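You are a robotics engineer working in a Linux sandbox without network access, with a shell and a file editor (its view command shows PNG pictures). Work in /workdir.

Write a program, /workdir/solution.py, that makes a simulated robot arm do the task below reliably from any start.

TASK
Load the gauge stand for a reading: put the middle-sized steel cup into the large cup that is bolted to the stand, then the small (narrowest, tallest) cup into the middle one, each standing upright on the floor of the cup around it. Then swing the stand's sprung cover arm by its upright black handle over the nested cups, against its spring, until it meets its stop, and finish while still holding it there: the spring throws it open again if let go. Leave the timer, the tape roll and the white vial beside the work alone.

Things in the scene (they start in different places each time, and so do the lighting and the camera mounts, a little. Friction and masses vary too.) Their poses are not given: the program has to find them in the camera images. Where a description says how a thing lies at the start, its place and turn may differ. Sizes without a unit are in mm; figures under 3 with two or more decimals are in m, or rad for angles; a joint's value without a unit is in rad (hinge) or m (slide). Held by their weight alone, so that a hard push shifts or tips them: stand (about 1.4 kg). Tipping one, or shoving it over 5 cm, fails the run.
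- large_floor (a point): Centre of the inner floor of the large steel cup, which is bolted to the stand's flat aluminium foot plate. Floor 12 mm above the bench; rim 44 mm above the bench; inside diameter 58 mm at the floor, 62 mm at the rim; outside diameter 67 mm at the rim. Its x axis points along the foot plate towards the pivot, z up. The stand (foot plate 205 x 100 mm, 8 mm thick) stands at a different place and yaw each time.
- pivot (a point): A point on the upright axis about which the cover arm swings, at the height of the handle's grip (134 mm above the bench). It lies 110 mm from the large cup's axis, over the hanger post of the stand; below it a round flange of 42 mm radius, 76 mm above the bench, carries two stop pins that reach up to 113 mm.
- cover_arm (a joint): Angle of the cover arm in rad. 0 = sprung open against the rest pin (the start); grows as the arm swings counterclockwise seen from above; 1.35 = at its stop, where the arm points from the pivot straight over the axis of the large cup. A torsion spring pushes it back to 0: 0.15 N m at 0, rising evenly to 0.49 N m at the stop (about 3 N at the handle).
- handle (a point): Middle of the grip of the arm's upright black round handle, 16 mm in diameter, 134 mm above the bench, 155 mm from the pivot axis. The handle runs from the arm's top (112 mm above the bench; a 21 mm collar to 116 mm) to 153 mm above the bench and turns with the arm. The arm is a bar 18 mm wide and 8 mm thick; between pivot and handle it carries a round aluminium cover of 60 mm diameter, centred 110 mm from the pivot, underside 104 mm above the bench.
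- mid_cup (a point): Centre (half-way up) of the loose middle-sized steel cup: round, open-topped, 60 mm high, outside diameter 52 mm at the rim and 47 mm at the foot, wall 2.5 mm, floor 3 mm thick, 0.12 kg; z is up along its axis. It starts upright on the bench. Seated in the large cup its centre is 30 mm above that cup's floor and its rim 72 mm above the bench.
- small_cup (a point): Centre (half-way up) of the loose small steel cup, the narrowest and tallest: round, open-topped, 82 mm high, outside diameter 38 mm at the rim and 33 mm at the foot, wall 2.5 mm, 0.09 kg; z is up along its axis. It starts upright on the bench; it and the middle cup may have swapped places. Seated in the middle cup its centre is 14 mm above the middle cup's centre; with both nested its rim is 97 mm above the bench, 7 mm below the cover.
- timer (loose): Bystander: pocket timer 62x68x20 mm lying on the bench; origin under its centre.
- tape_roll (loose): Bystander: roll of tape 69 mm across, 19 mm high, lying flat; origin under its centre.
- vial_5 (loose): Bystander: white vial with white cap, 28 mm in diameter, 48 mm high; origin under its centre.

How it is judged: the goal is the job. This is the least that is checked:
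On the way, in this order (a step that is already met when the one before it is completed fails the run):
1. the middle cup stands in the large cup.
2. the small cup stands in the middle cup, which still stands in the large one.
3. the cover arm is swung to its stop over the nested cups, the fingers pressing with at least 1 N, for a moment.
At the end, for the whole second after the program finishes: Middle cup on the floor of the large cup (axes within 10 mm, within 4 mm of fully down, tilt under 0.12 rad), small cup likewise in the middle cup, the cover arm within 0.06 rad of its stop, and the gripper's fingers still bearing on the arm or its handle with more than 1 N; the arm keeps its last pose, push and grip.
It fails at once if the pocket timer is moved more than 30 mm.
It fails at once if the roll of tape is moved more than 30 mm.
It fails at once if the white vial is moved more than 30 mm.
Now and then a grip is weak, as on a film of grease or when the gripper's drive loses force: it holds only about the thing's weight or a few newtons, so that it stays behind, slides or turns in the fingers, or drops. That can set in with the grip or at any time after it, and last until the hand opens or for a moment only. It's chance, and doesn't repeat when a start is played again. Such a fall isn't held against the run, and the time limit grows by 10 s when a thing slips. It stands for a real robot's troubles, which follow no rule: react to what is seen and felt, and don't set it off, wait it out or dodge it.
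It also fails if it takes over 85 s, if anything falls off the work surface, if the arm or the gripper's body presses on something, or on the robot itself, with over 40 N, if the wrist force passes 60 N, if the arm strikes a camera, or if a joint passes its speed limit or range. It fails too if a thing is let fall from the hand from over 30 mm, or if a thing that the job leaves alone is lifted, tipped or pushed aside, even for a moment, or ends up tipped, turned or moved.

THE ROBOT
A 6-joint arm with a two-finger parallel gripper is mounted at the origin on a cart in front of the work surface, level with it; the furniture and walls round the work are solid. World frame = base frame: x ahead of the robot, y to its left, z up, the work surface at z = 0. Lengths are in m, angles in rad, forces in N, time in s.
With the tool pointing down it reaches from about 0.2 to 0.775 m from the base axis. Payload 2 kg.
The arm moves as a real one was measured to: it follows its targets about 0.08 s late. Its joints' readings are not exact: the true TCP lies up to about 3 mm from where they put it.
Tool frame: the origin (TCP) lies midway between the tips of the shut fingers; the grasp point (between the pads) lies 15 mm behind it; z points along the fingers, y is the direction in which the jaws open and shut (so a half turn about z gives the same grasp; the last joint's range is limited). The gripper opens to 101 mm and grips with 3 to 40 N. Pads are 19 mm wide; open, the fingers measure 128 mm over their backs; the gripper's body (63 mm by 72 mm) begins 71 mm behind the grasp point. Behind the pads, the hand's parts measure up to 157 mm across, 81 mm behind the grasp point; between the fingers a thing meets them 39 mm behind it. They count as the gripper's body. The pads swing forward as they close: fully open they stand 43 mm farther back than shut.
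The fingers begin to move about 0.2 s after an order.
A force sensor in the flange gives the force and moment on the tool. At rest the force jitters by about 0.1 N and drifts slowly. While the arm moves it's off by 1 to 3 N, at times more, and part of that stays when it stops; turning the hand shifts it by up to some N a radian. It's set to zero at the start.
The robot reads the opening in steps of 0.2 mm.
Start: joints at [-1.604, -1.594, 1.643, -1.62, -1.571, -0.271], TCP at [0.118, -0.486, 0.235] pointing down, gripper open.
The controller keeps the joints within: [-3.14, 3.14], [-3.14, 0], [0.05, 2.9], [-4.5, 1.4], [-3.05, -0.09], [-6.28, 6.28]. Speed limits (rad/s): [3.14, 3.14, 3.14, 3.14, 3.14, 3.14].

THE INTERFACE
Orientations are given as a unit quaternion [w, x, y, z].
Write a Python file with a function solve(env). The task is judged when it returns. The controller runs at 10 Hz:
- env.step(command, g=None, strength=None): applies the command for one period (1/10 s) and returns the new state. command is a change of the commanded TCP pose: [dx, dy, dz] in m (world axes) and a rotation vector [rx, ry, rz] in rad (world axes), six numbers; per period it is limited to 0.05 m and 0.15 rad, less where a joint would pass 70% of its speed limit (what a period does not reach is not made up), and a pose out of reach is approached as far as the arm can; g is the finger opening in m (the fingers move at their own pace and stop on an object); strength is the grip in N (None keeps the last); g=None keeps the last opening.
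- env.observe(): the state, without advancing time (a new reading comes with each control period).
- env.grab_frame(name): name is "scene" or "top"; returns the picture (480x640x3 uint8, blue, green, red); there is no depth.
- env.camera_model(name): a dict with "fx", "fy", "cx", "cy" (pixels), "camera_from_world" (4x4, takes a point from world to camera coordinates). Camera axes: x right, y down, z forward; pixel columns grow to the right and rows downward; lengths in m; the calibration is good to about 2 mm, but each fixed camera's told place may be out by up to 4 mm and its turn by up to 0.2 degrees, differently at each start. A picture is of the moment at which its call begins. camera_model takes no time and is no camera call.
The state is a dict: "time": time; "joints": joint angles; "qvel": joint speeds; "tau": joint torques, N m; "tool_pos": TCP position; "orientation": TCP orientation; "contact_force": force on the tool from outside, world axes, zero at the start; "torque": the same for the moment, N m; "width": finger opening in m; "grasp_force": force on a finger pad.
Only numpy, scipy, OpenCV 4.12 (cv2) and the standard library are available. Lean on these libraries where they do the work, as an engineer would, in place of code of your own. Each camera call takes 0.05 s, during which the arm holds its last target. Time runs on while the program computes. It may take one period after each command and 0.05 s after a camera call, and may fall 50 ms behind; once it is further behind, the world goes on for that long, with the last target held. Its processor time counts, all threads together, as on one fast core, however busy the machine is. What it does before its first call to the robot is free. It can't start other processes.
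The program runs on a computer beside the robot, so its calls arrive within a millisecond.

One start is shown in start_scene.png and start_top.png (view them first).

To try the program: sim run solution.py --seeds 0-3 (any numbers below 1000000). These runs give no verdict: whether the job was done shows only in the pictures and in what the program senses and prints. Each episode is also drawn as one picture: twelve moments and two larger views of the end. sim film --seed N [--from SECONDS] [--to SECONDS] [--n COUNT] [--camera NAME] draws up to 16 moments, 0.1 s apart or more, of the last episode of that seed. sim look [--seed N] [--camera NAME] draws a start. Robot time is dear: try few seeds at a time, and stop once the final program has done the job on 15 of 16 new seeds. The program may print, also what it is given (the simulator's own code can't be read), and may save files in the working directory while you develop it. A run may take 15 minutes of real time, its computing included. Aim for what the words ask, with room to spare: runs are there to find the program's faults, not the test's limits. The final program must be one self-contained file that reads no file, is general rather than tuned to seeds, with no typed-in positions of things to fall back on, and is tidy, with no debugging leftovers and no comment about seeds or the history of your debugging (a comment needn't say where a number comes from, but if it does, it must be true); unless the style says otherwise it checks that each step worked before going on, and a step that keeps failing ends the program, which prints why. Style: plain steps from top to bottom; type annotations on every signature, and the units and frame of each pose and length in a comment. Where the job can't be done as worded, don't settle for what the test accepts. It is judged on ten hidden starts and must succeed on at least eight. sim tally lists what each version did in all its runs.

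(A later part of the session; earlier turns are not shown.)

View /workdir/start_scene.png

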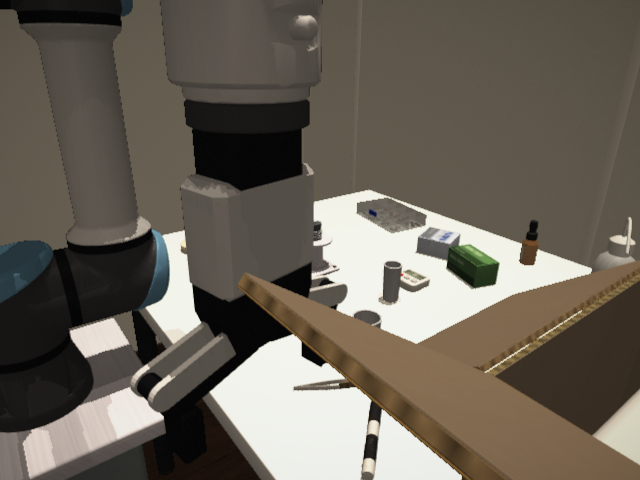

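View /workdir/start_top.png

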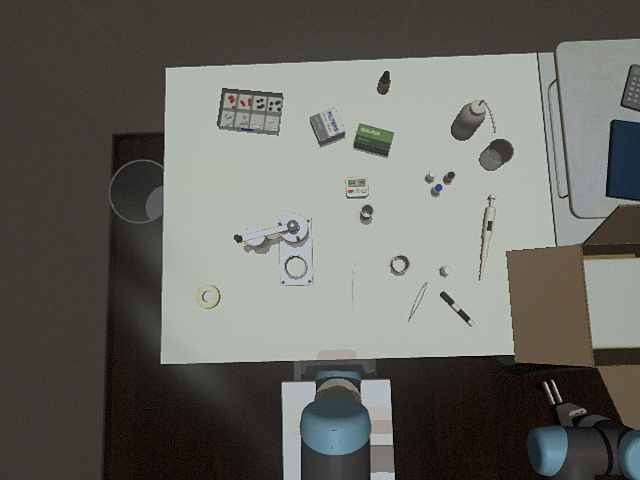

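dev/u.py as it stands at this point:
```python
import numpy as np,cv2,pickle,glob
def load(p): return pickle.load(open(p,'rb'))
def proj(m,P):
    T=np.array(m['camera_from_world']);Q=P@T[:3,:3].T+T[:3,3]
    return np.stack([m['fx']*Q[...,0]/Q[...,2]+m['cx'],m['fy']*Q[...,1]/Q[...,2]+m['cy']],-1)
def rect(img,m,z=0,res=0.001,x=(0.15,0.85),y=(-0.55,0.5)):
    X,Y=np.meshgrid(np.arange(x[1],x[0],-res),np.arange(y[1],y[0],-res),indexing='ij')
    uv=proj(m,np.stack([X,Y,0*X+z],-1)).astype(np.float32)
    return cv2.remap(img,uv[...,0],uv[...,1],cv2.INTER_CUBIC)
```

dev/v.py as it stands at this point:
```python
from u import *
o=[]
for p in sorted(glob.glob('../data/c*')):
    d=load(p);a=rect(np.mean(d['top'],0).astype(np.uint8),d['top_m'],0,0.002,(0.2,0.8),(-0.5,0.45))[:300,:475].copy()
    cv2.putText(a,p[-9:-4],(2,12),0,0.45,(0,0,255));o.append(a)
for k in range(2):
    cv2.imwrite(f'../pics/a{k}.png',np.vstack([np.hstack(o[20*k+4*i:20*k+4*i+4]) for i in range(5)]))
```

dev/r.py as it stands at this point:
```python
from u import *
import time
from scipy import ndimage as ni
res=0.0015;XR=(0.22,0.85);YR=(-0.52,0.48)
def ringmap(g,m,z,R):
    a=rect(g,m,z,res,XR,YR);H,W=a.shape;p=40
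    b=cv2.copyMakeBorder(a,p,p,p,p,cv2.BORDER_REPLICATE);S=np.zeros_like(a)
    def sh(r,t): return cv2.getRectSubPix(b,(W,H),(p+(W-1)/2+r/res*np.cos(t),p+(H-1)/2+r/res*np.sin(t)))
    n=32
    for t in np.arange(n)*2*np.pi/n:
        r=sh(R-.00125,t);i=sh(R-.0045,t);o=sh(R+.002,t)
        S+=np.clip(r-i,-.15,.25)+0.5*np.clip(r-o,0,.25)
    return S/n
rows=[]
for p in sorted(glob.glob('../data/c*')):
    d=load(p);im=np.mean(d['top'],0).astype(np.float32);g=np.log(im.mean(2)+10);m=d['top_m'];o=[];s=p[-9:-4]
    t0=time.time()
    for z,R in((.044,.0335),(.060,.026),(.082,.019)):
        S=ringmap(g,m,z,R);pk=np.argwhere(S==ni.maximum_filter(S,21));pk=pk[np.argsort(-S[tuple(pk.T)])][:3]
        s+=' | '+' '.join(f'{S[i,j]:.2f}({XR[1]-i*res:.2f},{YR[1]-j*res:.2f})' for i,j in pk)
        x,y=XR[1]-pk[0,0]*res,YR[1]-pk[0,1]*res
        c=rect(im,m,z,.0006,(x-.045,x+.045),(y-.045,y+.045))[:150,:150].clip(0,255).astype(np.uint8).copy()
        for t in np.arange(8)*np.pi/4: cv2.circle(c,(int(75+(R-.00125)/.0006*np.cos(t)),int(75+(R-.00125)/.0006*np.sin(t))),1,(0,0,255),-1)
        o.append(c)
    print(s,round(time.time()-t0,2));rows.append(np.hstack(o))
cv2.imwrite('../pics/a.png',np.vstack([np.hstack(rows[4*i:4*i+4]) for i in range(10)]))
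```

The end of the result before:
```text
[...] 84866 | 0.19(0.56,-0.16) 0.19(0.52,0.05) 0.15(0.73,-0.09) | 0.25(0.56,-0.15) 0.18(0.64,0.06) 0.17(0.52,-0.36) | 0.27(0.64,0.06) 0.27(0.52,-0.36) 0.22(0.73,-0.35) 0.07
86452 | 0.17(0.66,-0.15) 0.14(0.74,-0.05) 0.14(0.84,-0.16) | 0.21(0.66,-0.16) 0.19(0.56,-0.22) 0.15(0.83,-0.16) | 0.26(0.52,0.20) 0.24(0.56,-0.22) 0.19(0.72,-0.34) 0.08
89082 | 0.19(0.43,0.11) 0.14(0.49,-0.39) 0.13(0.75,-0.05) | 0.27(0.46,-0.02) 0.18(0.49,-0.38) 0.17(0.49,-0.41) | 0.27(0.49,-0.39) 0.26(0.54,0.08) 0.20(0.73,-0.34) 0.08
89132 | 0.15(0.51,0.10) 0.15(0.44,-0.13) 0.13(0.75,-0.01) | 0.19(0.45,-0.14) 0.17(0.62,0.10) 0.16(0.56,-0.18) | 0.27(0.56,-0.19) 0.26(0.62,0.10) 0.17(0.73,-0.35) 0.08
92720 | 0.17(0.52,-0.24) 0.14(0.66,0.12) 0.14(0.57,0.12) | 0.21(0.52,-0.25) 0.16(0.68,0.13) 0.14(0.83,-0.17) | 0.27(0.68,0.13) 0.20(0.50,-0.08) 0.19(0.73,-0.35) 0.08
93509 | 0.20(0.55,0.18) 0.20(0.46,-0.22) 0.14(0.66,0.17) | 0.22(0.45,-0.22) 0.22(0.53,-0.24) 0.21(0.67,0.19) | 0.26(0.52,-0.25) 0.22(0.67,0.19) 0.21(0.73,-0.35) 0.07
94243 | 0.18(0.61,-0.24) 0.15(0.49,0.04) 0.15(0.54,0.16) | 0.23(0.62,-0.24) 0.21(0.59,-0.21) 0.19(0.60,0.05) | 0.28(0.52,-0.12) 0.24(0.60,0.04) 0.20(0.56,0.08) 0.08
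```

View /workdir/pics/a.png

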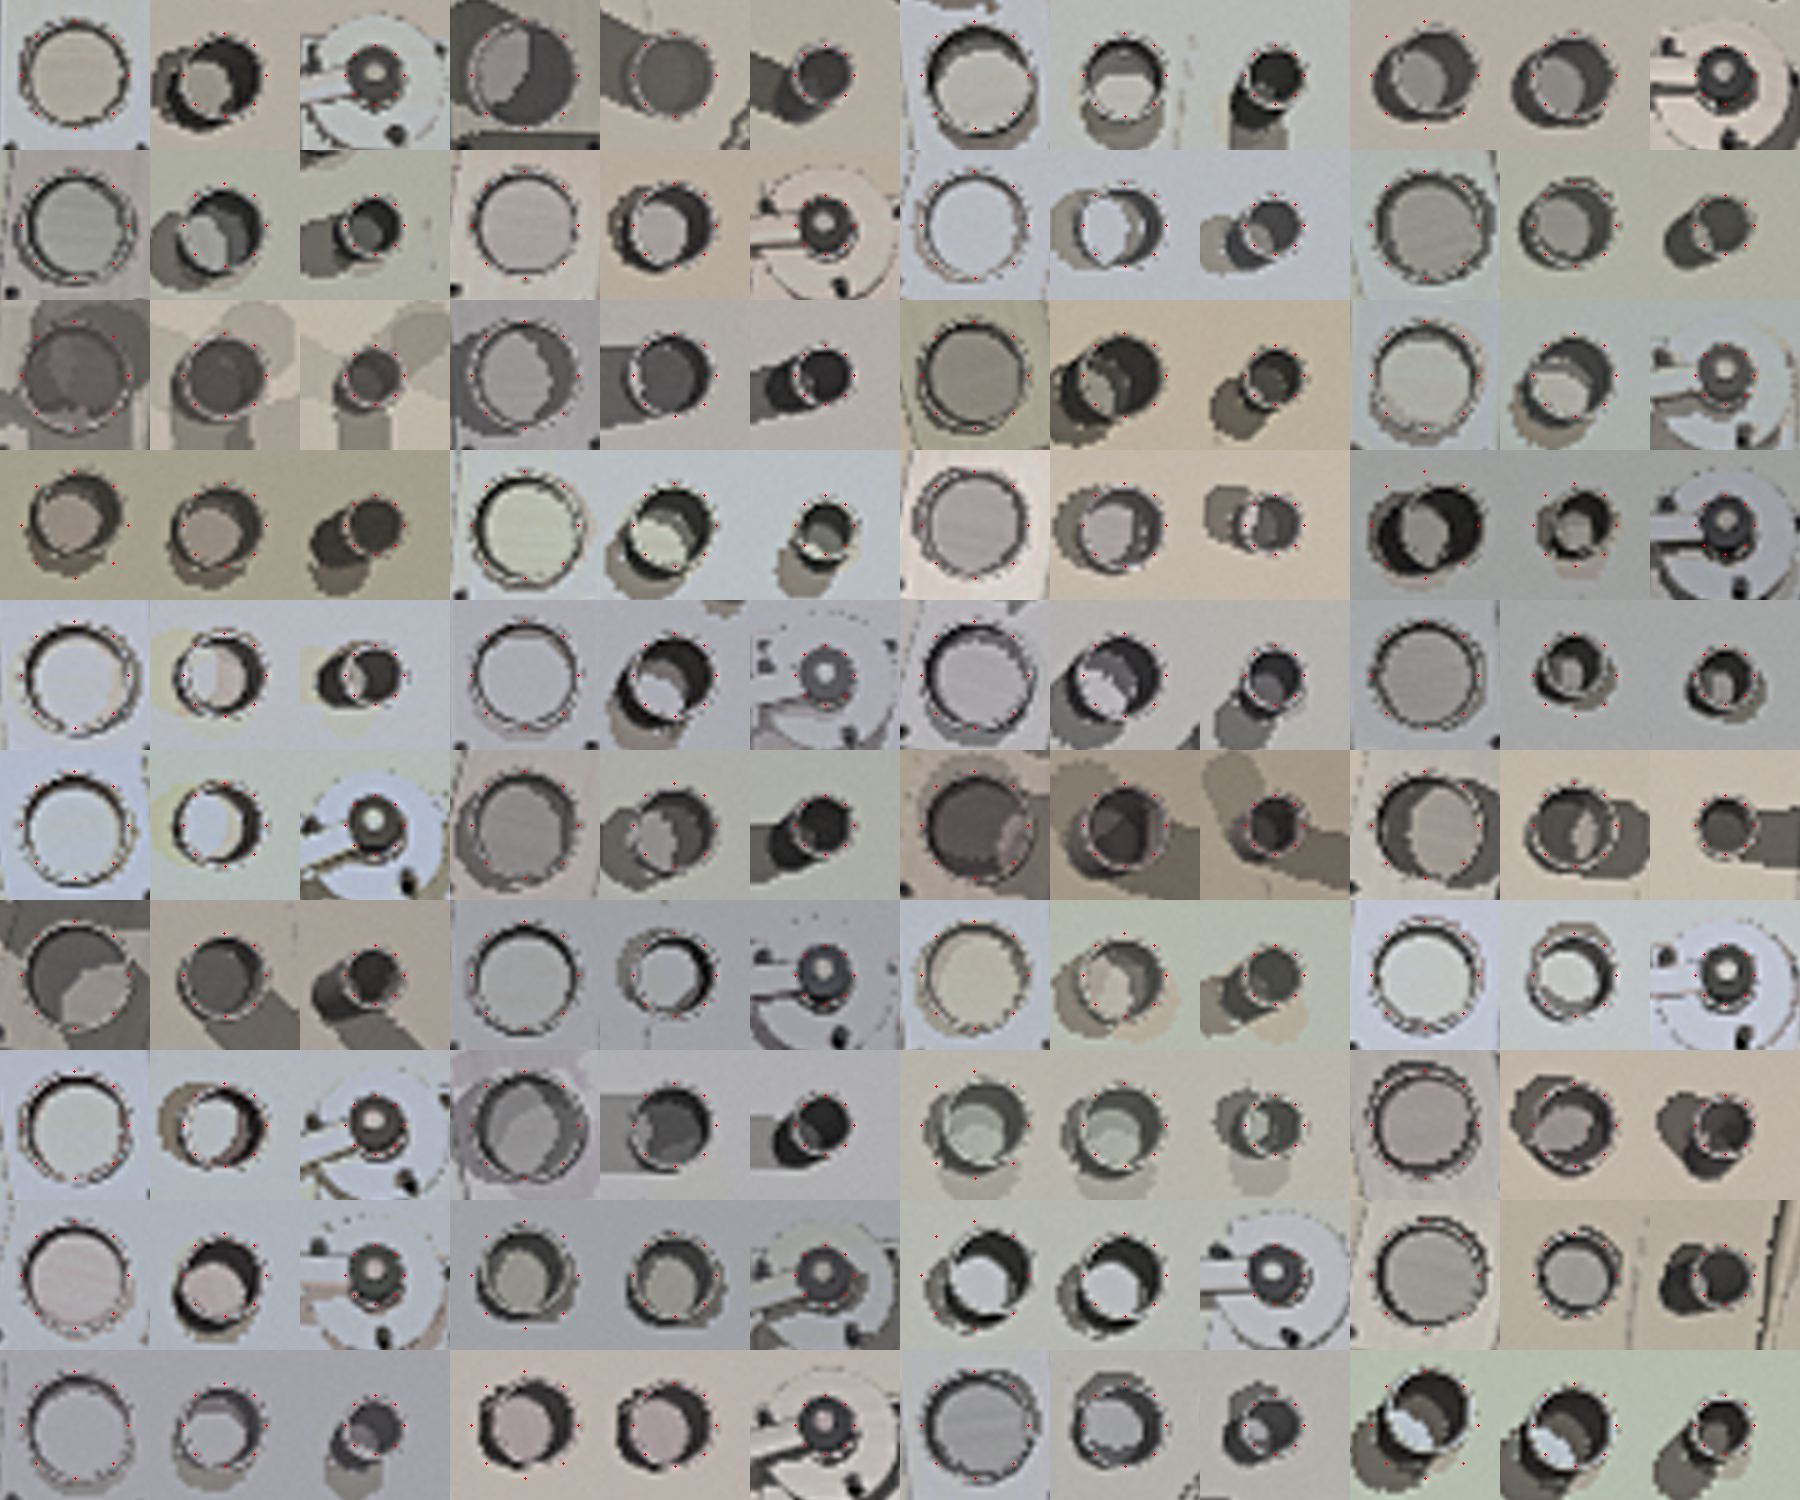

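```bash
cd /workdir/dev; cat > v.py <<'E'
from u import *
o=[]
for k,P in (('92720',(.52,-.25,.05)),('92720',(.50,-.08,.07)),('48303',(.56,-.38,.05)),('48303',(.54,-.06,.07)),('62666',(.39,-.17,.05)),('89132',(.51,.10,.04)),('89132',(.62,.10,.12)),('89132',(.59,.24,.12))):
    d=load(f'../data/c{k}.pkl');u,v=np.round(proj(d['top_m'],np.array(P))).astype(int)
    a=np.mean(d['top'],0).astype(np.uint8)[v-18:v+18,u-18:u+18]
    o.append(cv2.resize(a,None,fx=12,fy=12,interpolation=0))
d=load('../data/old/c34272.pkl');a=np.mean(d['scene'],0).astype(np.uint8)[185:300,170:300]
b=cv2.resize(a,None,fx=6,fy=6,interpolation=0)
d=load('../data/old/c06338.pkl');a=np.mean(d['scene'],0).astype(np.uint8)[180:295,270:428]
b=np.hstack([b,cv2.resize(a,None,fx=6,fy=6,interpolation=0)])
cv2.imwrite('../pics/a.png',np.vstack([np.hstack(o[:4]),np.hstack(o[4:]),b]))
E
python3 v.py
```

View /workdir/pics/a.png

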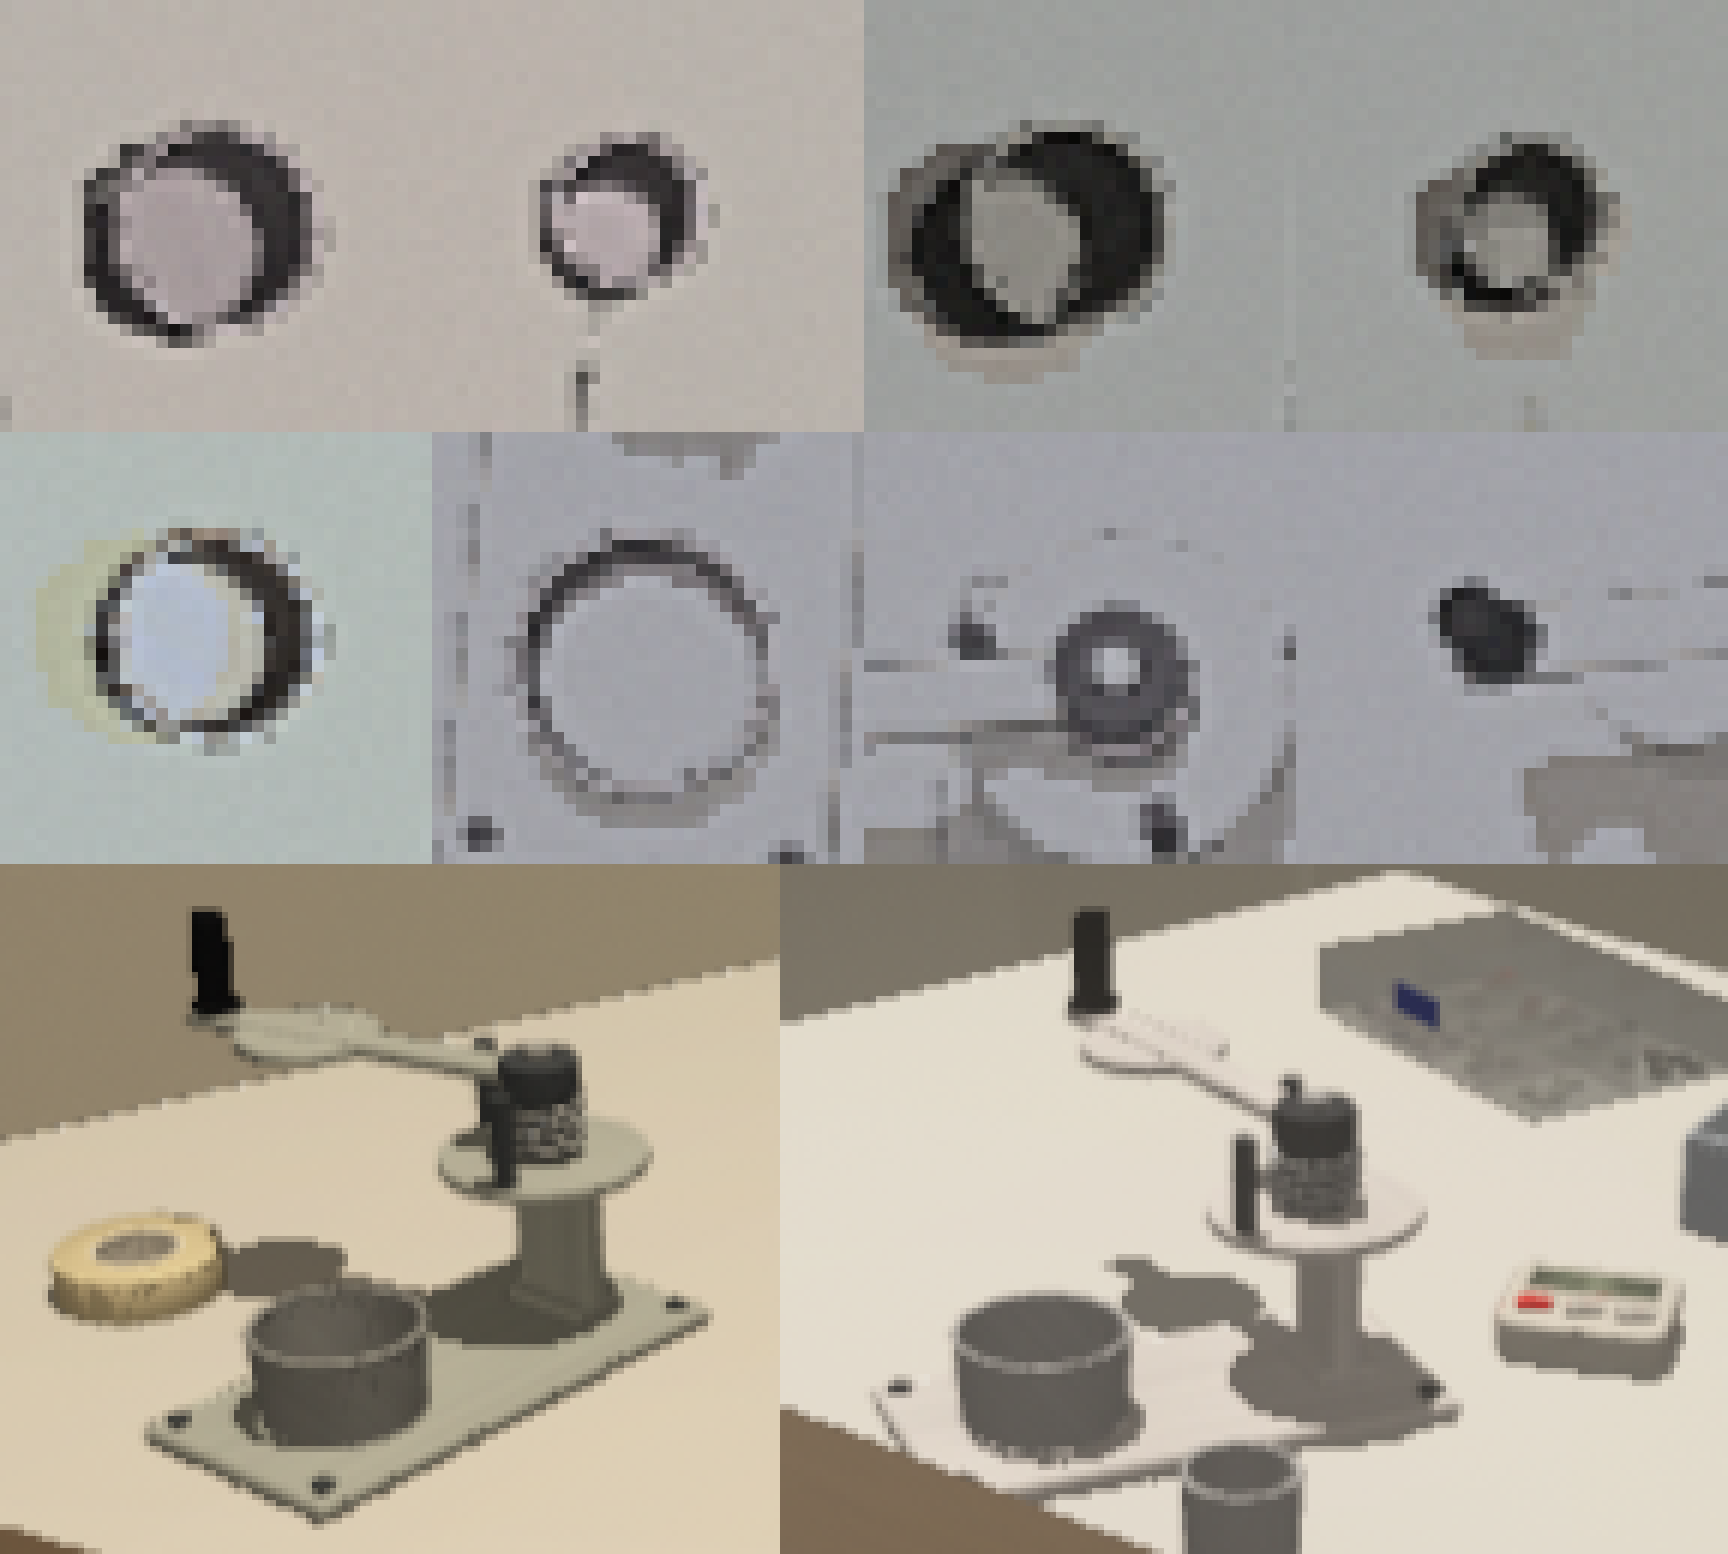

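```bash
cd /workdir; mkdir -p data/f; cat > dev/fing.py <<'E'
import numpy as np, pickle
from scipy.spatial.transform import Rotation as Rot
def down(yaw): return Rot.from_euler('z',yaw)*Rot.from_euler('x',np.pi)
def solve(env):
    s=env.observe();q=s['orientation'];P=np.array(s['tool_pos']);R=Rot.from_quat(q,scalar_first=True)
    print(R.as_matrix().round(2))
    def go(p,r,n,g=None):
        nonlocal P,R
        f=lambda t:t*t*(3-2*t);rv=(r*R.inv()).as_rotvec();d=np.array(p)-P
        for i in range(n):
            k=f((i+1)/n)-f(i/n);s=env.step(list(d*k)+list(rv*k),g=g)
            if g is not None: print(round(s['width'],4),round(s['grasp_force'],1),end='; ')
        P=np.array(p);R=r
        for i in range(3): s=env.step([0]*6)
        return s
    d={'top_m':env.camera_model('top'),'scene_m':env.camera_model('scene'),'v':[]}
    yaw=np.radians(-115)
    for t in (-0.7,):
        s=go([0.31,0.0,0.2],down(yaw)*Rot.from_euler('y',t),22,0.0)
        d['v'].append((s,[env.grab_frame('top') for _ in range(2)],env.grab_frame('scene')))
        print(s['tool_pos'],s['joints'],s['contact_force'],R.as_matrix().round(2))
    k=int(abs(d['top_m']['camera_from_world'][0][3])*1e7)%100000
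    pickle.dump(d,open(f'/workdir/data/f/c{k:05d}.pkl','wb'))
E
sim run dev/fing.py --seeds 20-21; cd dev; cat > v.py <<'E'
from u import *
o=[]
for p in sorted(glob.glob('../data/f/c*')):
    d=load(p);s,t,sc=d['v'][0];u,v=proj(d['top_m'],np.array(s['tool_pos']))
    a=t[0][int(v)-24:int(v)+24,int(u)-24:int(u)+24];a=cv2.resize(a,None,fx=10,fy=10,interpolation=0)
    cv2.circle(a,(int((u-int(u)+24.5)*10),int((v-int(v)+24.5)*10)),3,(0,0,255),-1)
    o.append(np.hstack([t[0],sc,a]))
cv2.imwrite('../pics/a.png',np.vstack(o))
E
python3 v.py
```

View /workdir/pics/a.png

```text
seed 20: ran (3.95 s)
  peaks (forces smoothed over 0.04 s; joint_speed as a share of its limit): {'wrist_N': 0.65, 'joint_speed': 0.2}
  printed:
    [[ 0.24 -0.97 -0.  ]
     [-0.97 -0.24 -0.  ]
     [ 0.    0.   -1.  ]]
    0.1008 0.0; 0.1008 0.0; 0.0945 0.0; 0.0848 0.0; 0.0718 0.0; 0.056 0.0; 0.0388 0.0; 0.026 0.0; 0.0132 0.0; 0.0009 0.0; -0.0 0.0; -0.0 0.0; -0.0 0.0; -0.0 0.0; -0.0 0.0; -0.0 0.0; -0.0 0.0; -0.0 0.0; -0.0 0.0; -0.0 0.0; -0.0 0.0; -0.0 0.0; [3.10001639e-01 3.70545125e-06 1.99999744e-01] [-1.200936 -2.106456  2.165232 -1.101684 -1.087284  0.673068] [ 1.88477797 -3.13952215  2.8120915 ] [[-0.32 -0.91  0.27]
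     [-0.69  0.42  0.58]
     [-0.64  0.   -0.76]]
seed 21: ran (3.95 s)
  peaks (forces smoothed over 0.04 s; joint_speed as a share of its limit): {'wrist_N': 0.65, 'joint_speed': 0.2}
  printed:
    [[ 0.24 -0.97 -0.  ]
     [-0.97 -0.24 -0.  ]
     [ 0.    0.   -1.  ]]
    0.1008 0.0; 0.1008 0.0; 0.0945 0.0; 0.0848 0.0; 0.0718 0.0; 0.056 0.0; 0.0388 0.0; 0.026 0.0; 0.0132 0.0; 0.0009 0.0; -0.0 0.0; -0.0 0.0; -0.0 0.0; -0.0 0.0; -0.0 0.0; -0.0 0.0; -0.0 0.0; -0.0 0.0; -0.0 0.0; -0.0 0.0; -0.0 0.0; -0.0 0.0; [3.10001800e-01 3.29148588e-06 1.99998399e-01] [-1.200936 -2.106444  2.165232 -1.101684 -1.087284  0.673068] [1.02706549 0.01053672 0.92170258] [[-0.32 -0.91  0.27]
     [-0.69  0.42  0.58]
     [-0.64  0.   -0.76]]
seed 20 drawn, picture: /workdir/pics/film_46_20.png
seed 21 drawn, picture: /workdir/pics/film_46_21.png
2 run
```

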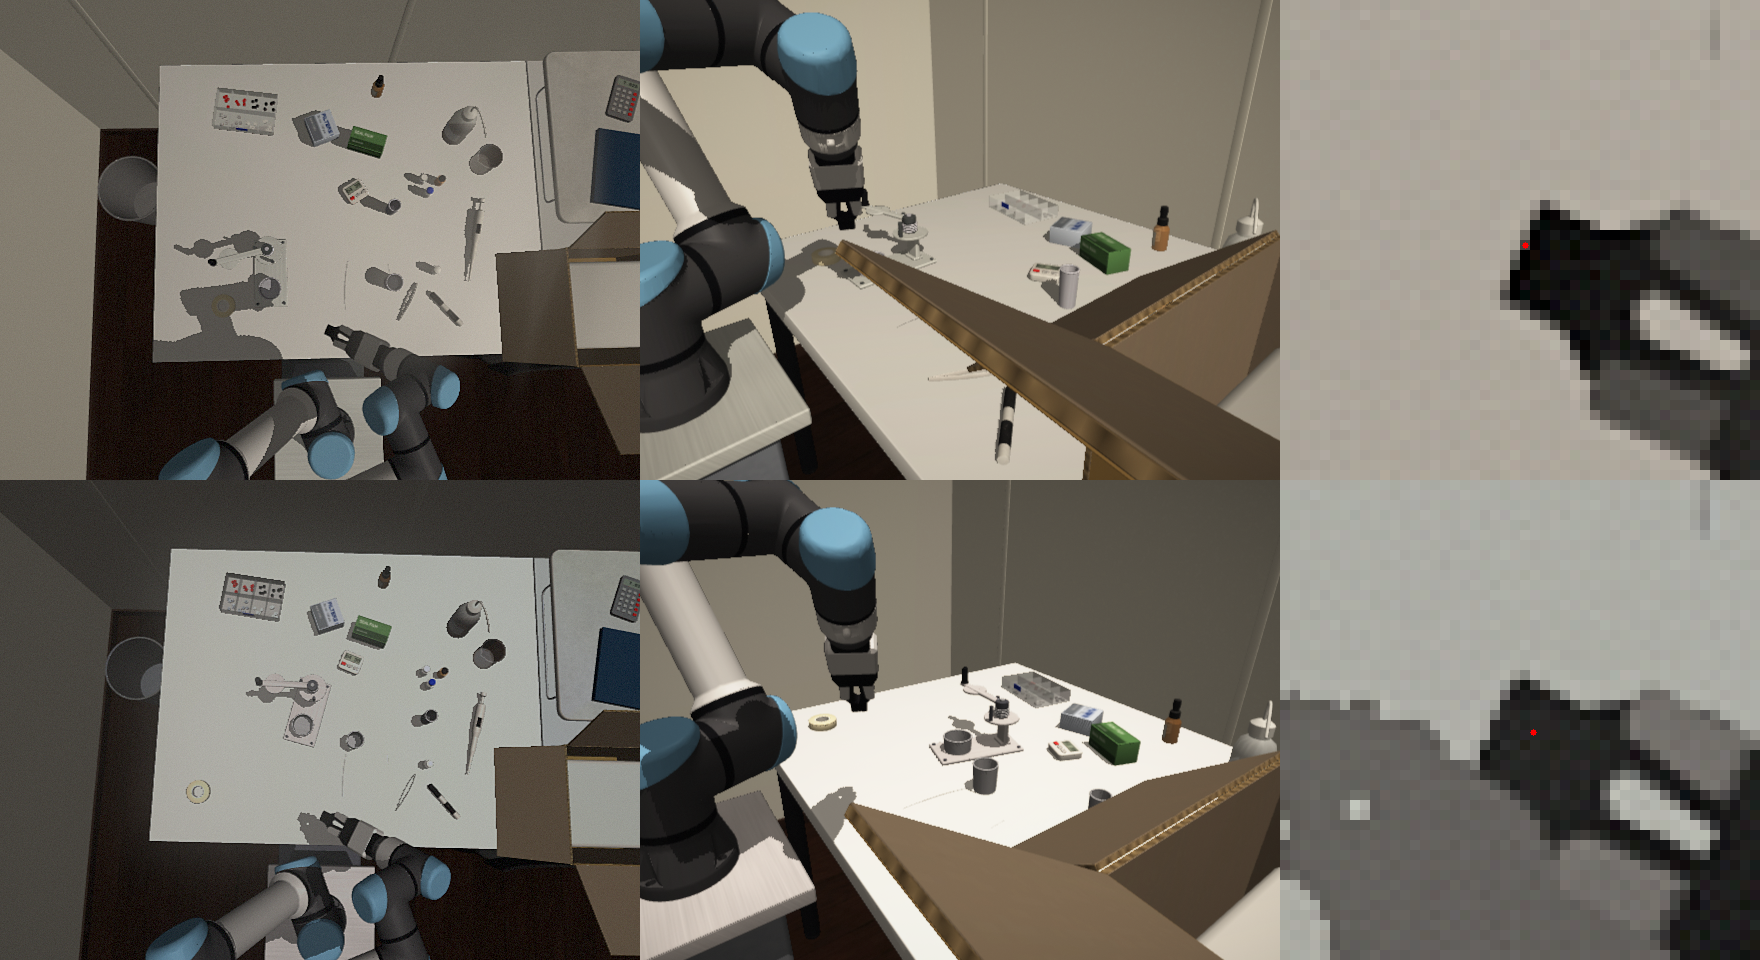

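```bash
cd /workdir/dev; cat > t.py <<'E'
from u import *
d=load('../data/old/c06338.pkl')
def ray(m,u,v):
    T=np.array(m['camera_from_world']);return -T[:3,:3].T@T[:3,3],T[:3,:3].T@[(u-m['cx'])/m['fx'],(v-m['cy'])/m['fy'],1]
o2,d2=ray(d['scene_m'],182,240)
for uv in((510,262),(515,358)):
    o,dd=ray(d['top_m'],*uv);t=np.linalg.lstsq(np.c_[dd,-d2],o2-o,rcond=None)[0];print(o+t[0]*dd,o2+t[1]*d2)
for uv in((585,259),(590,360)):
    o,dd=ray(d['top_m'],*uv);print([ (o+dd*(z-o[2])/dd[2]).round(3) for z in(.15,.2,.25,.3)])
E
python3 t.py
cat > p.py <<'E'
import numpy as np,cv2
from scipy import ndimage
from dataclasses import dataclass
@dataclass(frozen=True)
class Cup:
    name:str;rim:float;foot:float;height:float;floor:float
LARGE=Cup('large',.0335,.0315,.036,.004);MID=Cup('mid',.026,.0235,.06,.003);SMALL=Cup('small',.019,.0165,.082,.003)
WALL=.0025
class View:
    def __init__(s,bgr,m):
        s.bgr=bgr;s.grey=bgr.mean(2);s.log=np.log(s.grey+10)
        s.K=np.array([[m['fx'],0,m['cx']],[0,m['fy'],m['cy']],[0,0,1]]);s.P=s.K@np.array(m['camera_from_world'])[:3]
    def H(s,z): return np.c_[s.P[:,:2],s.P[:,2]*z+s.P[:,3]]
    def pix(s,xy,z): return cv2.perspectiveTransform(np.array(xy,float).reshape(-1,1,2),s.H(z)).reshape(np.shape(xy))
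    def plane(s,uv,z): return cv2.perspectiveTransform(np.array(uv,float).reshape(-1,1,2),np.linalg.inv(s.H(z))).reshape(np.shape(uv))
    def rectified(s,img,z,o,size,res):
        return cv2.warpPerspective(img,s.H(z)@[[res,0,o[0]],[0,res,o[1]],[0,0,1]],size,flags=cv2.INTER_CUBIC|cv2.WARP_INVERSE_MAP,borderMode=cv2.BORDER_REPLICATE)
def rim_candidates(v,cup,base,n):
    res=.0015;o=np.array([.25,-.48]);size=(370,640)
    a=v.rectified(v.log,base+cup.height,o,size,res);S=np.zeros_like(a);c=(np.array(size)-1)/2
    for t in np.arange(24)*2*np.pi/24:
        r,i,ou=(cv2.getRectSubPix(a,size,tuple(c+(cup.rim+d)/res*np.array([np.cos(t),np.sin(t)]))) for d in(-.00125,-.0045,.002))
        S+=np.clip(r-i,-.15,.25)+.5*np.clip(r-ou,0,.25)
    pk=np.argwhere(S==ndimage.maximum_filter(S,11));pk=pk[np.argsort(-S[tuple(pk.T)])][:n]
    return o+pk[:,::-1]*res
def soft(d): return np.clip(.5+d/.0016,0,1)
def cone(top,bot,rt,rb):
    ax=top-bot;t=np.clip(-(bot*ax.conj()).real/(abs(ax)**2+1e-12),0,1)
    return np.maximum.reduce([rb+t*(rt-rb)-abs(bot+t*ax),rt-abs(top),rb-abs(bot)])
def cup_layers(cup,base):
    def f(at):
        top=at(base+cup.height);sil=cone(top,at(base),cup.rim,cup.foot);r=abs(top)
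        mouth=soft(cup.rim-WALL-r);disc=soft(cup.rim-r);floor=mouth*soft(cup.foot-WALL-abs(at(base+cup.floor)))
        return sil,[soft(sil)-disc+mouth-floor,floor,disc-mouth]
    return f
def handle_layers(at):
    sil=np.maximum(cone(at(.153),at(.112),.008,.008),cone(at(.116),at(.112),.0105,.0105));return sil,[soft(sil)]
def match(v,layers,xy,z,half,passes=((.0015,3),(.0005,2))):
    u0,v0=np.round(v.pix(xy,z)).astype(int);uv=np.stack(np.meshgrid(np.arange(u0-half,u0+half+1),np.arange(v0-half,v0+half+1)),-1)
    patch=np.sqrt(v.grey[uv[...,1],uv[...,0]])
    def edges(a): return np.concatenate([a[...,1:-1,2:]-a[...,1:-1,1:-1],a[...,2:,1:-1]-a[...,1:-1,1:-1]],-1).reshape(*a.shape[:-2],-1)
    y=edges(patch)
    for step,n in passes:
        g=np.arange(-n,n+1)*step;c=(xy[0]+g[:,None]+1j*(xy[1]+g[None])).ravel()
        sil,L=layers(lambda h:(v.plane(uv,h)@[1,1j]-c[:,None,None]).astype(np.complex64))
        L=ndimage.gaussian_filter(np.stack(L,1),(0,0,.45,.45),radius=1);A=edges(L)
        w=np.tile(sil[:,1:-1,1:-1]>-.005,2).reshape(len(c),-1)
        b=A@y;k=np.linalg.solve(A@A.transpose(0,2,1)+1e-3*np.eye(A.shape[1]),b[...,None])[...,0]
        ex=(k*b).sum(1)*(k[:,0]<0);i=ex.argmax();xy=np.array([c[i].real,c[i].imag])
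    return xy,ex[i]/(w[i]@y**2),k[i]/np.median(patch)
E
cat > r.py <<'E'
from u import *
from p import *
import time
for p in sorted(glob.glob('../data/c*')):
    d=load(p);v=View(np.mean(d['top'],0).astype(np.float32),d['top_m']);s=p[-9:-4];t0=time.time()
    for cup,b in((LARGE,.008),(MID,0),(SMALL,0)):
        r=sorted([match(v,cup_layers(cup,b),c,b+cup.height/2,17)+(i,) for i,c in enumerate(rim_candidates(v,cup,b,8))],key=lambda r:-r[1])
        s+=' | '+' '.join(f'{q:.2f}#{i}({c[0]:.2f},{c[1]:.2f})' for c,q,k,i in r[:2])+str(r[0][2].round(2))
    print(s,round(time.time()-t0,2))
E
OMP_NUM_THREADS=1 python3 r.py
```

```text
[ 0.48091982 -0.38221383  0.37738392] [ 0.14873516 -0.30383695  0.31354235]
[ 0.26810203 -0.39780004  0.33798244] [ 0.13225811 -0.35587416  0.33539192]
[array([ 0.511, -0.682,  0.15 ]), array([ 0.506, -0.653,  0.2  ]), array([ 0.501, -0.624,  0.25 ]), array([ 0.496, -0.595,  0.3  ])]
[array([ 0.243, -0.674,  0.15 ]), array([ 0.249, -0.646,  0.2  ]), array([ 0.254, -0.617,  0.25 ]), array([ 0.26 , -0.588,  0.3  ])]
00059 | 0.45#0(0.45,0.04) 0.11#1(0.63,-0.28)[-0.39 -0.1  -0.02] | 0.53#0(0.63,-0.29) 0.10#3(0.63,-0.27)[-0.36 -0.04  0.1 ] | 0.52#1(0.42,-0.18) 0.20#0(0.56,0.04)[-0.38 -0.11  0.09] 0.14
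03380 | 0.38#0(0.42,0.16) 0.22#2(0.38,0.31)[-0.14 -0.11  0.22] | 0.60#0(0.43,-0.21) 0.35#3(0.45,-0.15)[-0.21 -0.18  0.04] | 0.61#0(0.66,-0.22) 0.23#2(0.37,0.29)[-0.26 -0.21  0.08] 0.13
04401 | 0.57#0(0.58,0.16) 0.12#2(0.61,0.27)[-0.43 -0.05  0.06] | 0.56#0(0.48,-0.02) 0.09#6(0.69,-0.32)[-0.37 -0.04  0.1 ] | 0.63#0(0.68,-0.20) 0.21#1(0.69,0.18)[-0.4  -0.21  0.13] 0.14
06338 | 0.42#1(0.54,0.04) 0.23#3(0.54,0.04)[-0.37 -0.1   0.04] | 0.61#0(0.58,-0.31) 0.21#5(0.64,0.10)[-0.33 -0.07  0.05] | 0.45#1(0.49,-0.14) 0.18#0(0.65,0.01)[-0.3  -0.09  0.07] 0.13
17925 | 0.56#0(0.41,0.21) 0.09#1(0.55,-0.12)[-0.35 -0.03  0.16] | 0.57#0(0.55,-0.13) 0.17#4(0.53,0.21)[-0.35 -0.05  0.08] | 0.61#0(0.48,-0.15) 0.22#1(0.52,0.20)[-0.39 -0.19  0.08] 0.13
18488 | 0.65#0(0.48,0.10) 0.13#1(0.54,-0.25)[-0.47 -0.12 -0.  ] | 0.52#0(0.54,-0.25) 0.27#2(0.54,-0.25)[-0.31  0.01  0.1 ] | 0.55#1(0.46,-0.11) 0.30#0(0.59,0.09)[-0.34 -0.01  0.1 ] 0.13
19854 | 0.62#0(0.47,0.07) 0.12#4(0.41,-0.17)[-0.3   0.01  0.09] | 0.65#0(0.41,-0.17) 0.14#5(0.59,0.05)[-0.28  0.04  0.11] | 0.70#0(0.56,-0.23) 0.23#1(0.58,0.04)[-0.31 -0.09  0.09] 0.14
23752 | 0.48#0(0.58,0.10) 0.16#1(0.49,-0.24)[-0.31 -0.07  0.04] | 0.52#0(0.49,-0.23) 0.19#4(0.26,-0.15)[-0.31 -0.11  0.03] | 0.78#0(0.58,-0.32) 0.20#6(0.45,-0.32)[-0.37 -0.11 -0.04] 0.14
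29211 | 0.39#0(0.57,0.01) 0.25#7(0.43,-0.22)[-0.18 -0.08  0.12] | 0.67#0(0.50,-0.22) 0.20#3(0.43,-0.22)[-0.28 -0.24  0.06] | 0.66#0(0.50,-0.12) 0.28#1(0.69,0.00)[-0.28 -0.24  0.04] 0.14
32449 | 0.47#0(0.41,0.18) 0.08#1(0.48,0.35)[-0.24 -0.06  0.15] | 0.61#0(0.43,-0.14) 0.19#1(0.42,-0.10)[-0.33 -0.14  0.12] | 0.66#0(0.50,-0.33) 0.19#1(0.53,0.19)[-0.38 -0.2   0.11] 0.13
34272 | 0.49#0(0.40,0.17) 0.10#1(0.60,-0.37)[-0.39 -0.09  0.1 ] | 0.52#0(0.60,-0.38) 0.21#2(0.60,-0.36)[-0.34 -0.17  0.02] | 0.61#0(0.52,-0.09) 0.29#1(0.51,0.20)[-0.39 -0.24  0.02] 0.14
40426 | 0.59#0(0.52,-0.01) 0.11#1(0.57,-0.21)[-0.35  0.    0.07] | 0.65#0(0.57,-0.21) 0.36#1(0.57,-0.21)[-0.31 -0.03  0.05] | 0.65#1(0.45,-0.19) 0.31#0(0.63,-0.02)[-0.33 -0.08  0.07] 0.14
41517 | 0.45#1(0.53,0.11) 0.16#0(0.45,-0.18)[-0.31 -0.01  0.03] | 0.61#0(0.45,-0.18) 0.15#3(0.56,-0.37)[-0.33 -0.08  0.04] | 0.71#0(0.56,-0.37) 0.25#1(0.65,0.11)[-0.36 -0.29  0.01] 0.14
43926 | 0.57#0(0.43,0.21) 0.17#7(0.43,0.21)[-0.41  0.    0.13] | 0.53#0(0.63,-0.20) 0.24#4(0.62,-0.19)[-0.35 -0.04  0.12] | 0.60#0(0.57,-0.04) 0.26#1(0.55,0.21)[-0.39 -0.1   0.14] 0.14
45536 | 0.41#0(0.46,0.07) 0.14#1(0.54,-0.12)[-0.33 -0.11  0.  ] | 0.56#0(0.54,-0.13) 0.11#1(0.54,-0.12)[-0.28 -0.05  0.06] | 0.53#0(0.40,-0.17) 0.28#1(0.57,0.05)[-0.26 -0.11  0.05] 0.13
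48303 | 0.61#5(0.57,0.08) 0.11#0(0.56,-0.37)[-0.52 -0.09 -0.05] | 0.58#1(0.56,-0.37) 0.15#0(0.54,-0.06)[-0.38  0.01  0.08] | 0.56#1(0.54,-0.06) 0.16#0(0.69,0.06)[-0.39 -0.05  0.04] 0.14
51020 | 0.63#0(0.59,0.13) 0.22#2(0.59,0.13)[-0.4   0.01  0.11] | 0.60#0(0.44,-0.19) 0.13#4(0.66,0.22)[-0.38  0.01  0.12] | 0.64#0(0.47,-0.33) 0.20#1(0.71,0.14)[-0.36 -0.03  0.1 ] 0.14
53029 | 0.64#0(0.42,0.05) 0.12#4(0.78,-0.48)[-0.37  0.01  0.11] | 0.54#0(0.63,-0.27) 0.19#1(0.63,-0.27)[-0.38  0.    0.12] | 0.51#1(0.42,-0.06) 0.35#0(0.54,0.05)[-0.34  0.02  0.16] 0.13
55402 | 0.60#0(0.46,0.24) 0.12#4(0.55,0.33)[-0.42 -0.05  0.09] | 0.54#0(0.50,-0.27) 0.20#3(0.50,-0.26)[-0.35 -0.01  0.09] | 0.64#0(0.55,-0.10) 0.22#1(0.57,0.21)[-0.38 -0.17  0.13] 0.13
61497 | 0.60#0(0.47,0.02) 0.14#5(0.47,0.01)[-0.43 -0.05  0.03] | 0.64#1(0.53,-0.32) 0.16#6(0.59,0.03)[-0.45 -0.08  0.01] | 0.68#0(0.52,-0.11) 0.26#1(0.58,0.03)[-0.46 -0.1   0.07] 0.13
62666 | 0.68#0(0.59,0.05) 0.07#2(0.40,-0.16)[-0.45 -0.02  0.05] | 0.68#1(0.39,-0.17) 0.07#3(0.67,0.07)[-0.39  0.08  0.09] | 0.65#0(0.54,-0.27) 0.19#1(0.70,0.07)[-0.4  -0.03  0.11] 0.13
65420 | 0.50#0(0.57,0.07) 0.18#1(0.56,0.08)[-0.31 -0.09  0.04] | 0.53#0(0.53,-0.09) 0.18#7(0.66,0.18)[-0.34 -0.13  0.02] | 0.67#0(0.60,-0.31) 0.21#1(0.68,0.04)[-0.42 -0.3   0.02] 0.14
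66185 | 0.63#0(0.53,0.18) 0.15#3(0.51,0.12)[-0.42 -0.19  0.05] | 0.55#0(0.61,-0.32) 0.20#6(0.58,-0.38)[-0.25 -0.2   0.09] | 0.54#0(0.52,-0.19) 0.28#2(0.64,0.16)[-0.25 -0.19  0.11] 0.13
71849 | 0.50#0(0.51,0.11) 0.13#4(0.52,-0.15)[-0.36 -0.07  0.15] | 0.54#0(0.52,-0.15) 0.19#7(0.46,-0.02)[-0.32 -0.17  0.14] | 0.52#0(0.46,-0.01) 0.18#1(0.62,0.09)[-0.33 -0.24  0.06] 0.13
72136 | 0.55#0(0.45,0.10) 0.19#7(0.43,-0.15)[-0.3   0.06  0.26] | 0.59#0(0.43,-0.15) 0.21#6(0.39,-0.18)[-0.3  -0.16  0.1 ] | 0.68#0(0.55,-0.36) 0.34#1(0.55,0.07)[-0.34 -0.15  0.08] 0.13
72234 | 0.67#0(0.58,0.03) 0.14#1(0.45,-0.06)[-0.48 -0.03  0.02] | 0.53#0(0.44,-0.06) 0.09#6(0.71,-0.30)[-0.41  0.04  0.13] | 0.58#0(0.68,-0.18) 0.15#1(0.69,0.02)[-0.44 -0.06  0.11] 0.13
77918 | 0.56#0(0.49,0.06) 0.12#3(0.49,-0.13)[-0.33 -0.05  0.02] | 0.54#0(0.50,-0.13) 0.10#5(0.55,0.24)[-0.24 -0.03  0.08] | 0.67#0(0.59,-0.28) 0.32#1(0.60,0.07)[-0.28 -0.21  0.05] 0.13
78386 | 0.60#0(0.59,-0.00) 0.11#1(0.49,-0.14)[-0.42 -0.06  0.06] | 0.61#0(0.50,-0.14) 0.15#6(0.41,0.32)[-0.34  0.01  0.11] | 0.66#1(0.63,-0.16) 0.17#4(0.62,-0.16)[-0.37  0.01  0.11] 0.13
79284 | 0.56#1(0.53,0.15) 0.20#3(0.61,0.28)[-0.47 -0.06  0.06] | 0.56#0(0.43,-0.13) 0.09#3(0.43,-0.12)[-0.35  0.02  0.1 ] | 0.57#1(0.53,-0.20) 0.27#0(0.64,0.16)[-0.44 -0.08  0.16] 0.13
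79645 | 0.59#0(0.52,0.26) 0.19#4(0.54,-0.08)[-0.35 -0.1   0.08] | 0.67#0(0.54,-0.08) 0.09#2(0.59,-0.25)[-0.4  -0.18  0.03] | 0.71#0(0.59,-0.26) 0.25#7(0.54,-0.08)[-0.46 -0.29  0.04] 0.13
80798 | 0.52#1(0.50,0.04) 0.15#0(0.64,-0.16)[-0.37 -0.09 -0.01] | 0.64#0(0.64,-0.17) 0.14#1(0.46,-0.19)[-0.27 -0.05  0.1 ] | 0.58#0(0.46,-0.20) 0.24#1(0.61,0.03)[-0.24 -0.08  0.1 ] 0.13
81235 | 0.39#0(0.46,0.18) 0.21#2(0.46,0.18)[-0.32 -0.1   0.11] | 0.49#0(0.57,-0.05) 0.14#5(0.58,-0.04)[-0.32 -0.11  0.1 ] | 0.60#0(0.66,-0.14) 0.23#6(0.48,-0.24)[-0.31 -0.16  0.12] 0.13
82788 | 0.71#0(0.53,0.08) 0.14#4(0.78,-0.48)[-0.48 -0.03  0.04] | 0.65#1(0.65,-0.15) 0.12#0(0.50,-0.13)[-0.42  0.03  0.07] | 0.62#1(0.51,-0.13) 0.23#0(0.64,0.05)[-0.47 -0.03  0.09] 0.13
84866 | 0.53#1(0.52,0.05) 0.20#0(0.56,-0.16)[-0.36 -0.05  0.06] | 0.61#0(0.56,-0.15) 0.13#5(0.56,-0.16)[-0.33 -0.03  0.11] | 0.72#1(0.52,-0.36) 0.24#0(0.64,0.06)[-0.37 -0.01  0.06] 0.13
86452 | 0.67#4(0.41,0.22) 0.08#0(0.66,-0.16)[-0.47 -0.02 -0.01] | 0.59#0(0.66,-0.16) 0.13#1(0.56,-0.22)[-0.39  0.04  0.12] | 0.57#1(0.56,-0.22) 0.26#0(0.52,0.20)[-0.38 -0.03  0.11] 0.13
89082 | 0.40#0(0.43,0.11) 0.09#4(0.55,0.07)[-0.4  -0.06  0.1 ] | 0.46#0(0.46,-0.02) 0.22#7(0.55,0.09)[-0.45 -0.16  0.06] | 0.65#0(0.49,-0.39) 0.31#1(0.54,0.08)[-0.35  0.03  0.02] 0.13
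89132 | 0.66#0(0.51,0.10) 0.15#5(0.58,0.20)[-0.34 -0.01  0.05] | 0.61#0(0.45,-0.13) 0.10#2(0.56,-0.19)[-0.28 -0.    0.09] | 0.67#0(0.56,-0.19) 0.31#1(0.62,0.10)[-0.3  -0.1   0.07] 0.13
92720 | 0.66#3(0.56,0.12) 0.15#0(0.52,-0.25)[-0.51 -0.1  -0.05] | 0.63#0(0.52,-0.25) 0.31#2(0.52,-0.24)[-0.41  0.    0.04] | 0.70#1(0.50,-0.07) 0.21#0(0.68,0.13)[-0.43  0.03  0.03] 0.13
93509 | 0.55#1(0.55,0.18) 0.18#0(0.45,-0.22)[-0.39 -0.09 -0.01] | 0.57#1(0.45,-0.22) 0.11#2(0.52,-0.24)[-0.34 -0.03  0.07] | 0.67#0(0.52,-0.25) 0.23#3(0.52,-0.23)[-0.36 -0.1   0.07] 0.13
94243 | 0.44#3(0.48,0.04) 0.10#0(0.61,-0.24)[-0.32  0.04  0.16] | 0.48#0(0.62,-0.24) 0.16#6(0.62,-0.23)[-0.34 -0.06  0.16] | 0.62#0(0.52,-0.12) 0.27#1(0.60,0.04)[-0.4  -0.2   0.16] 0.13
```

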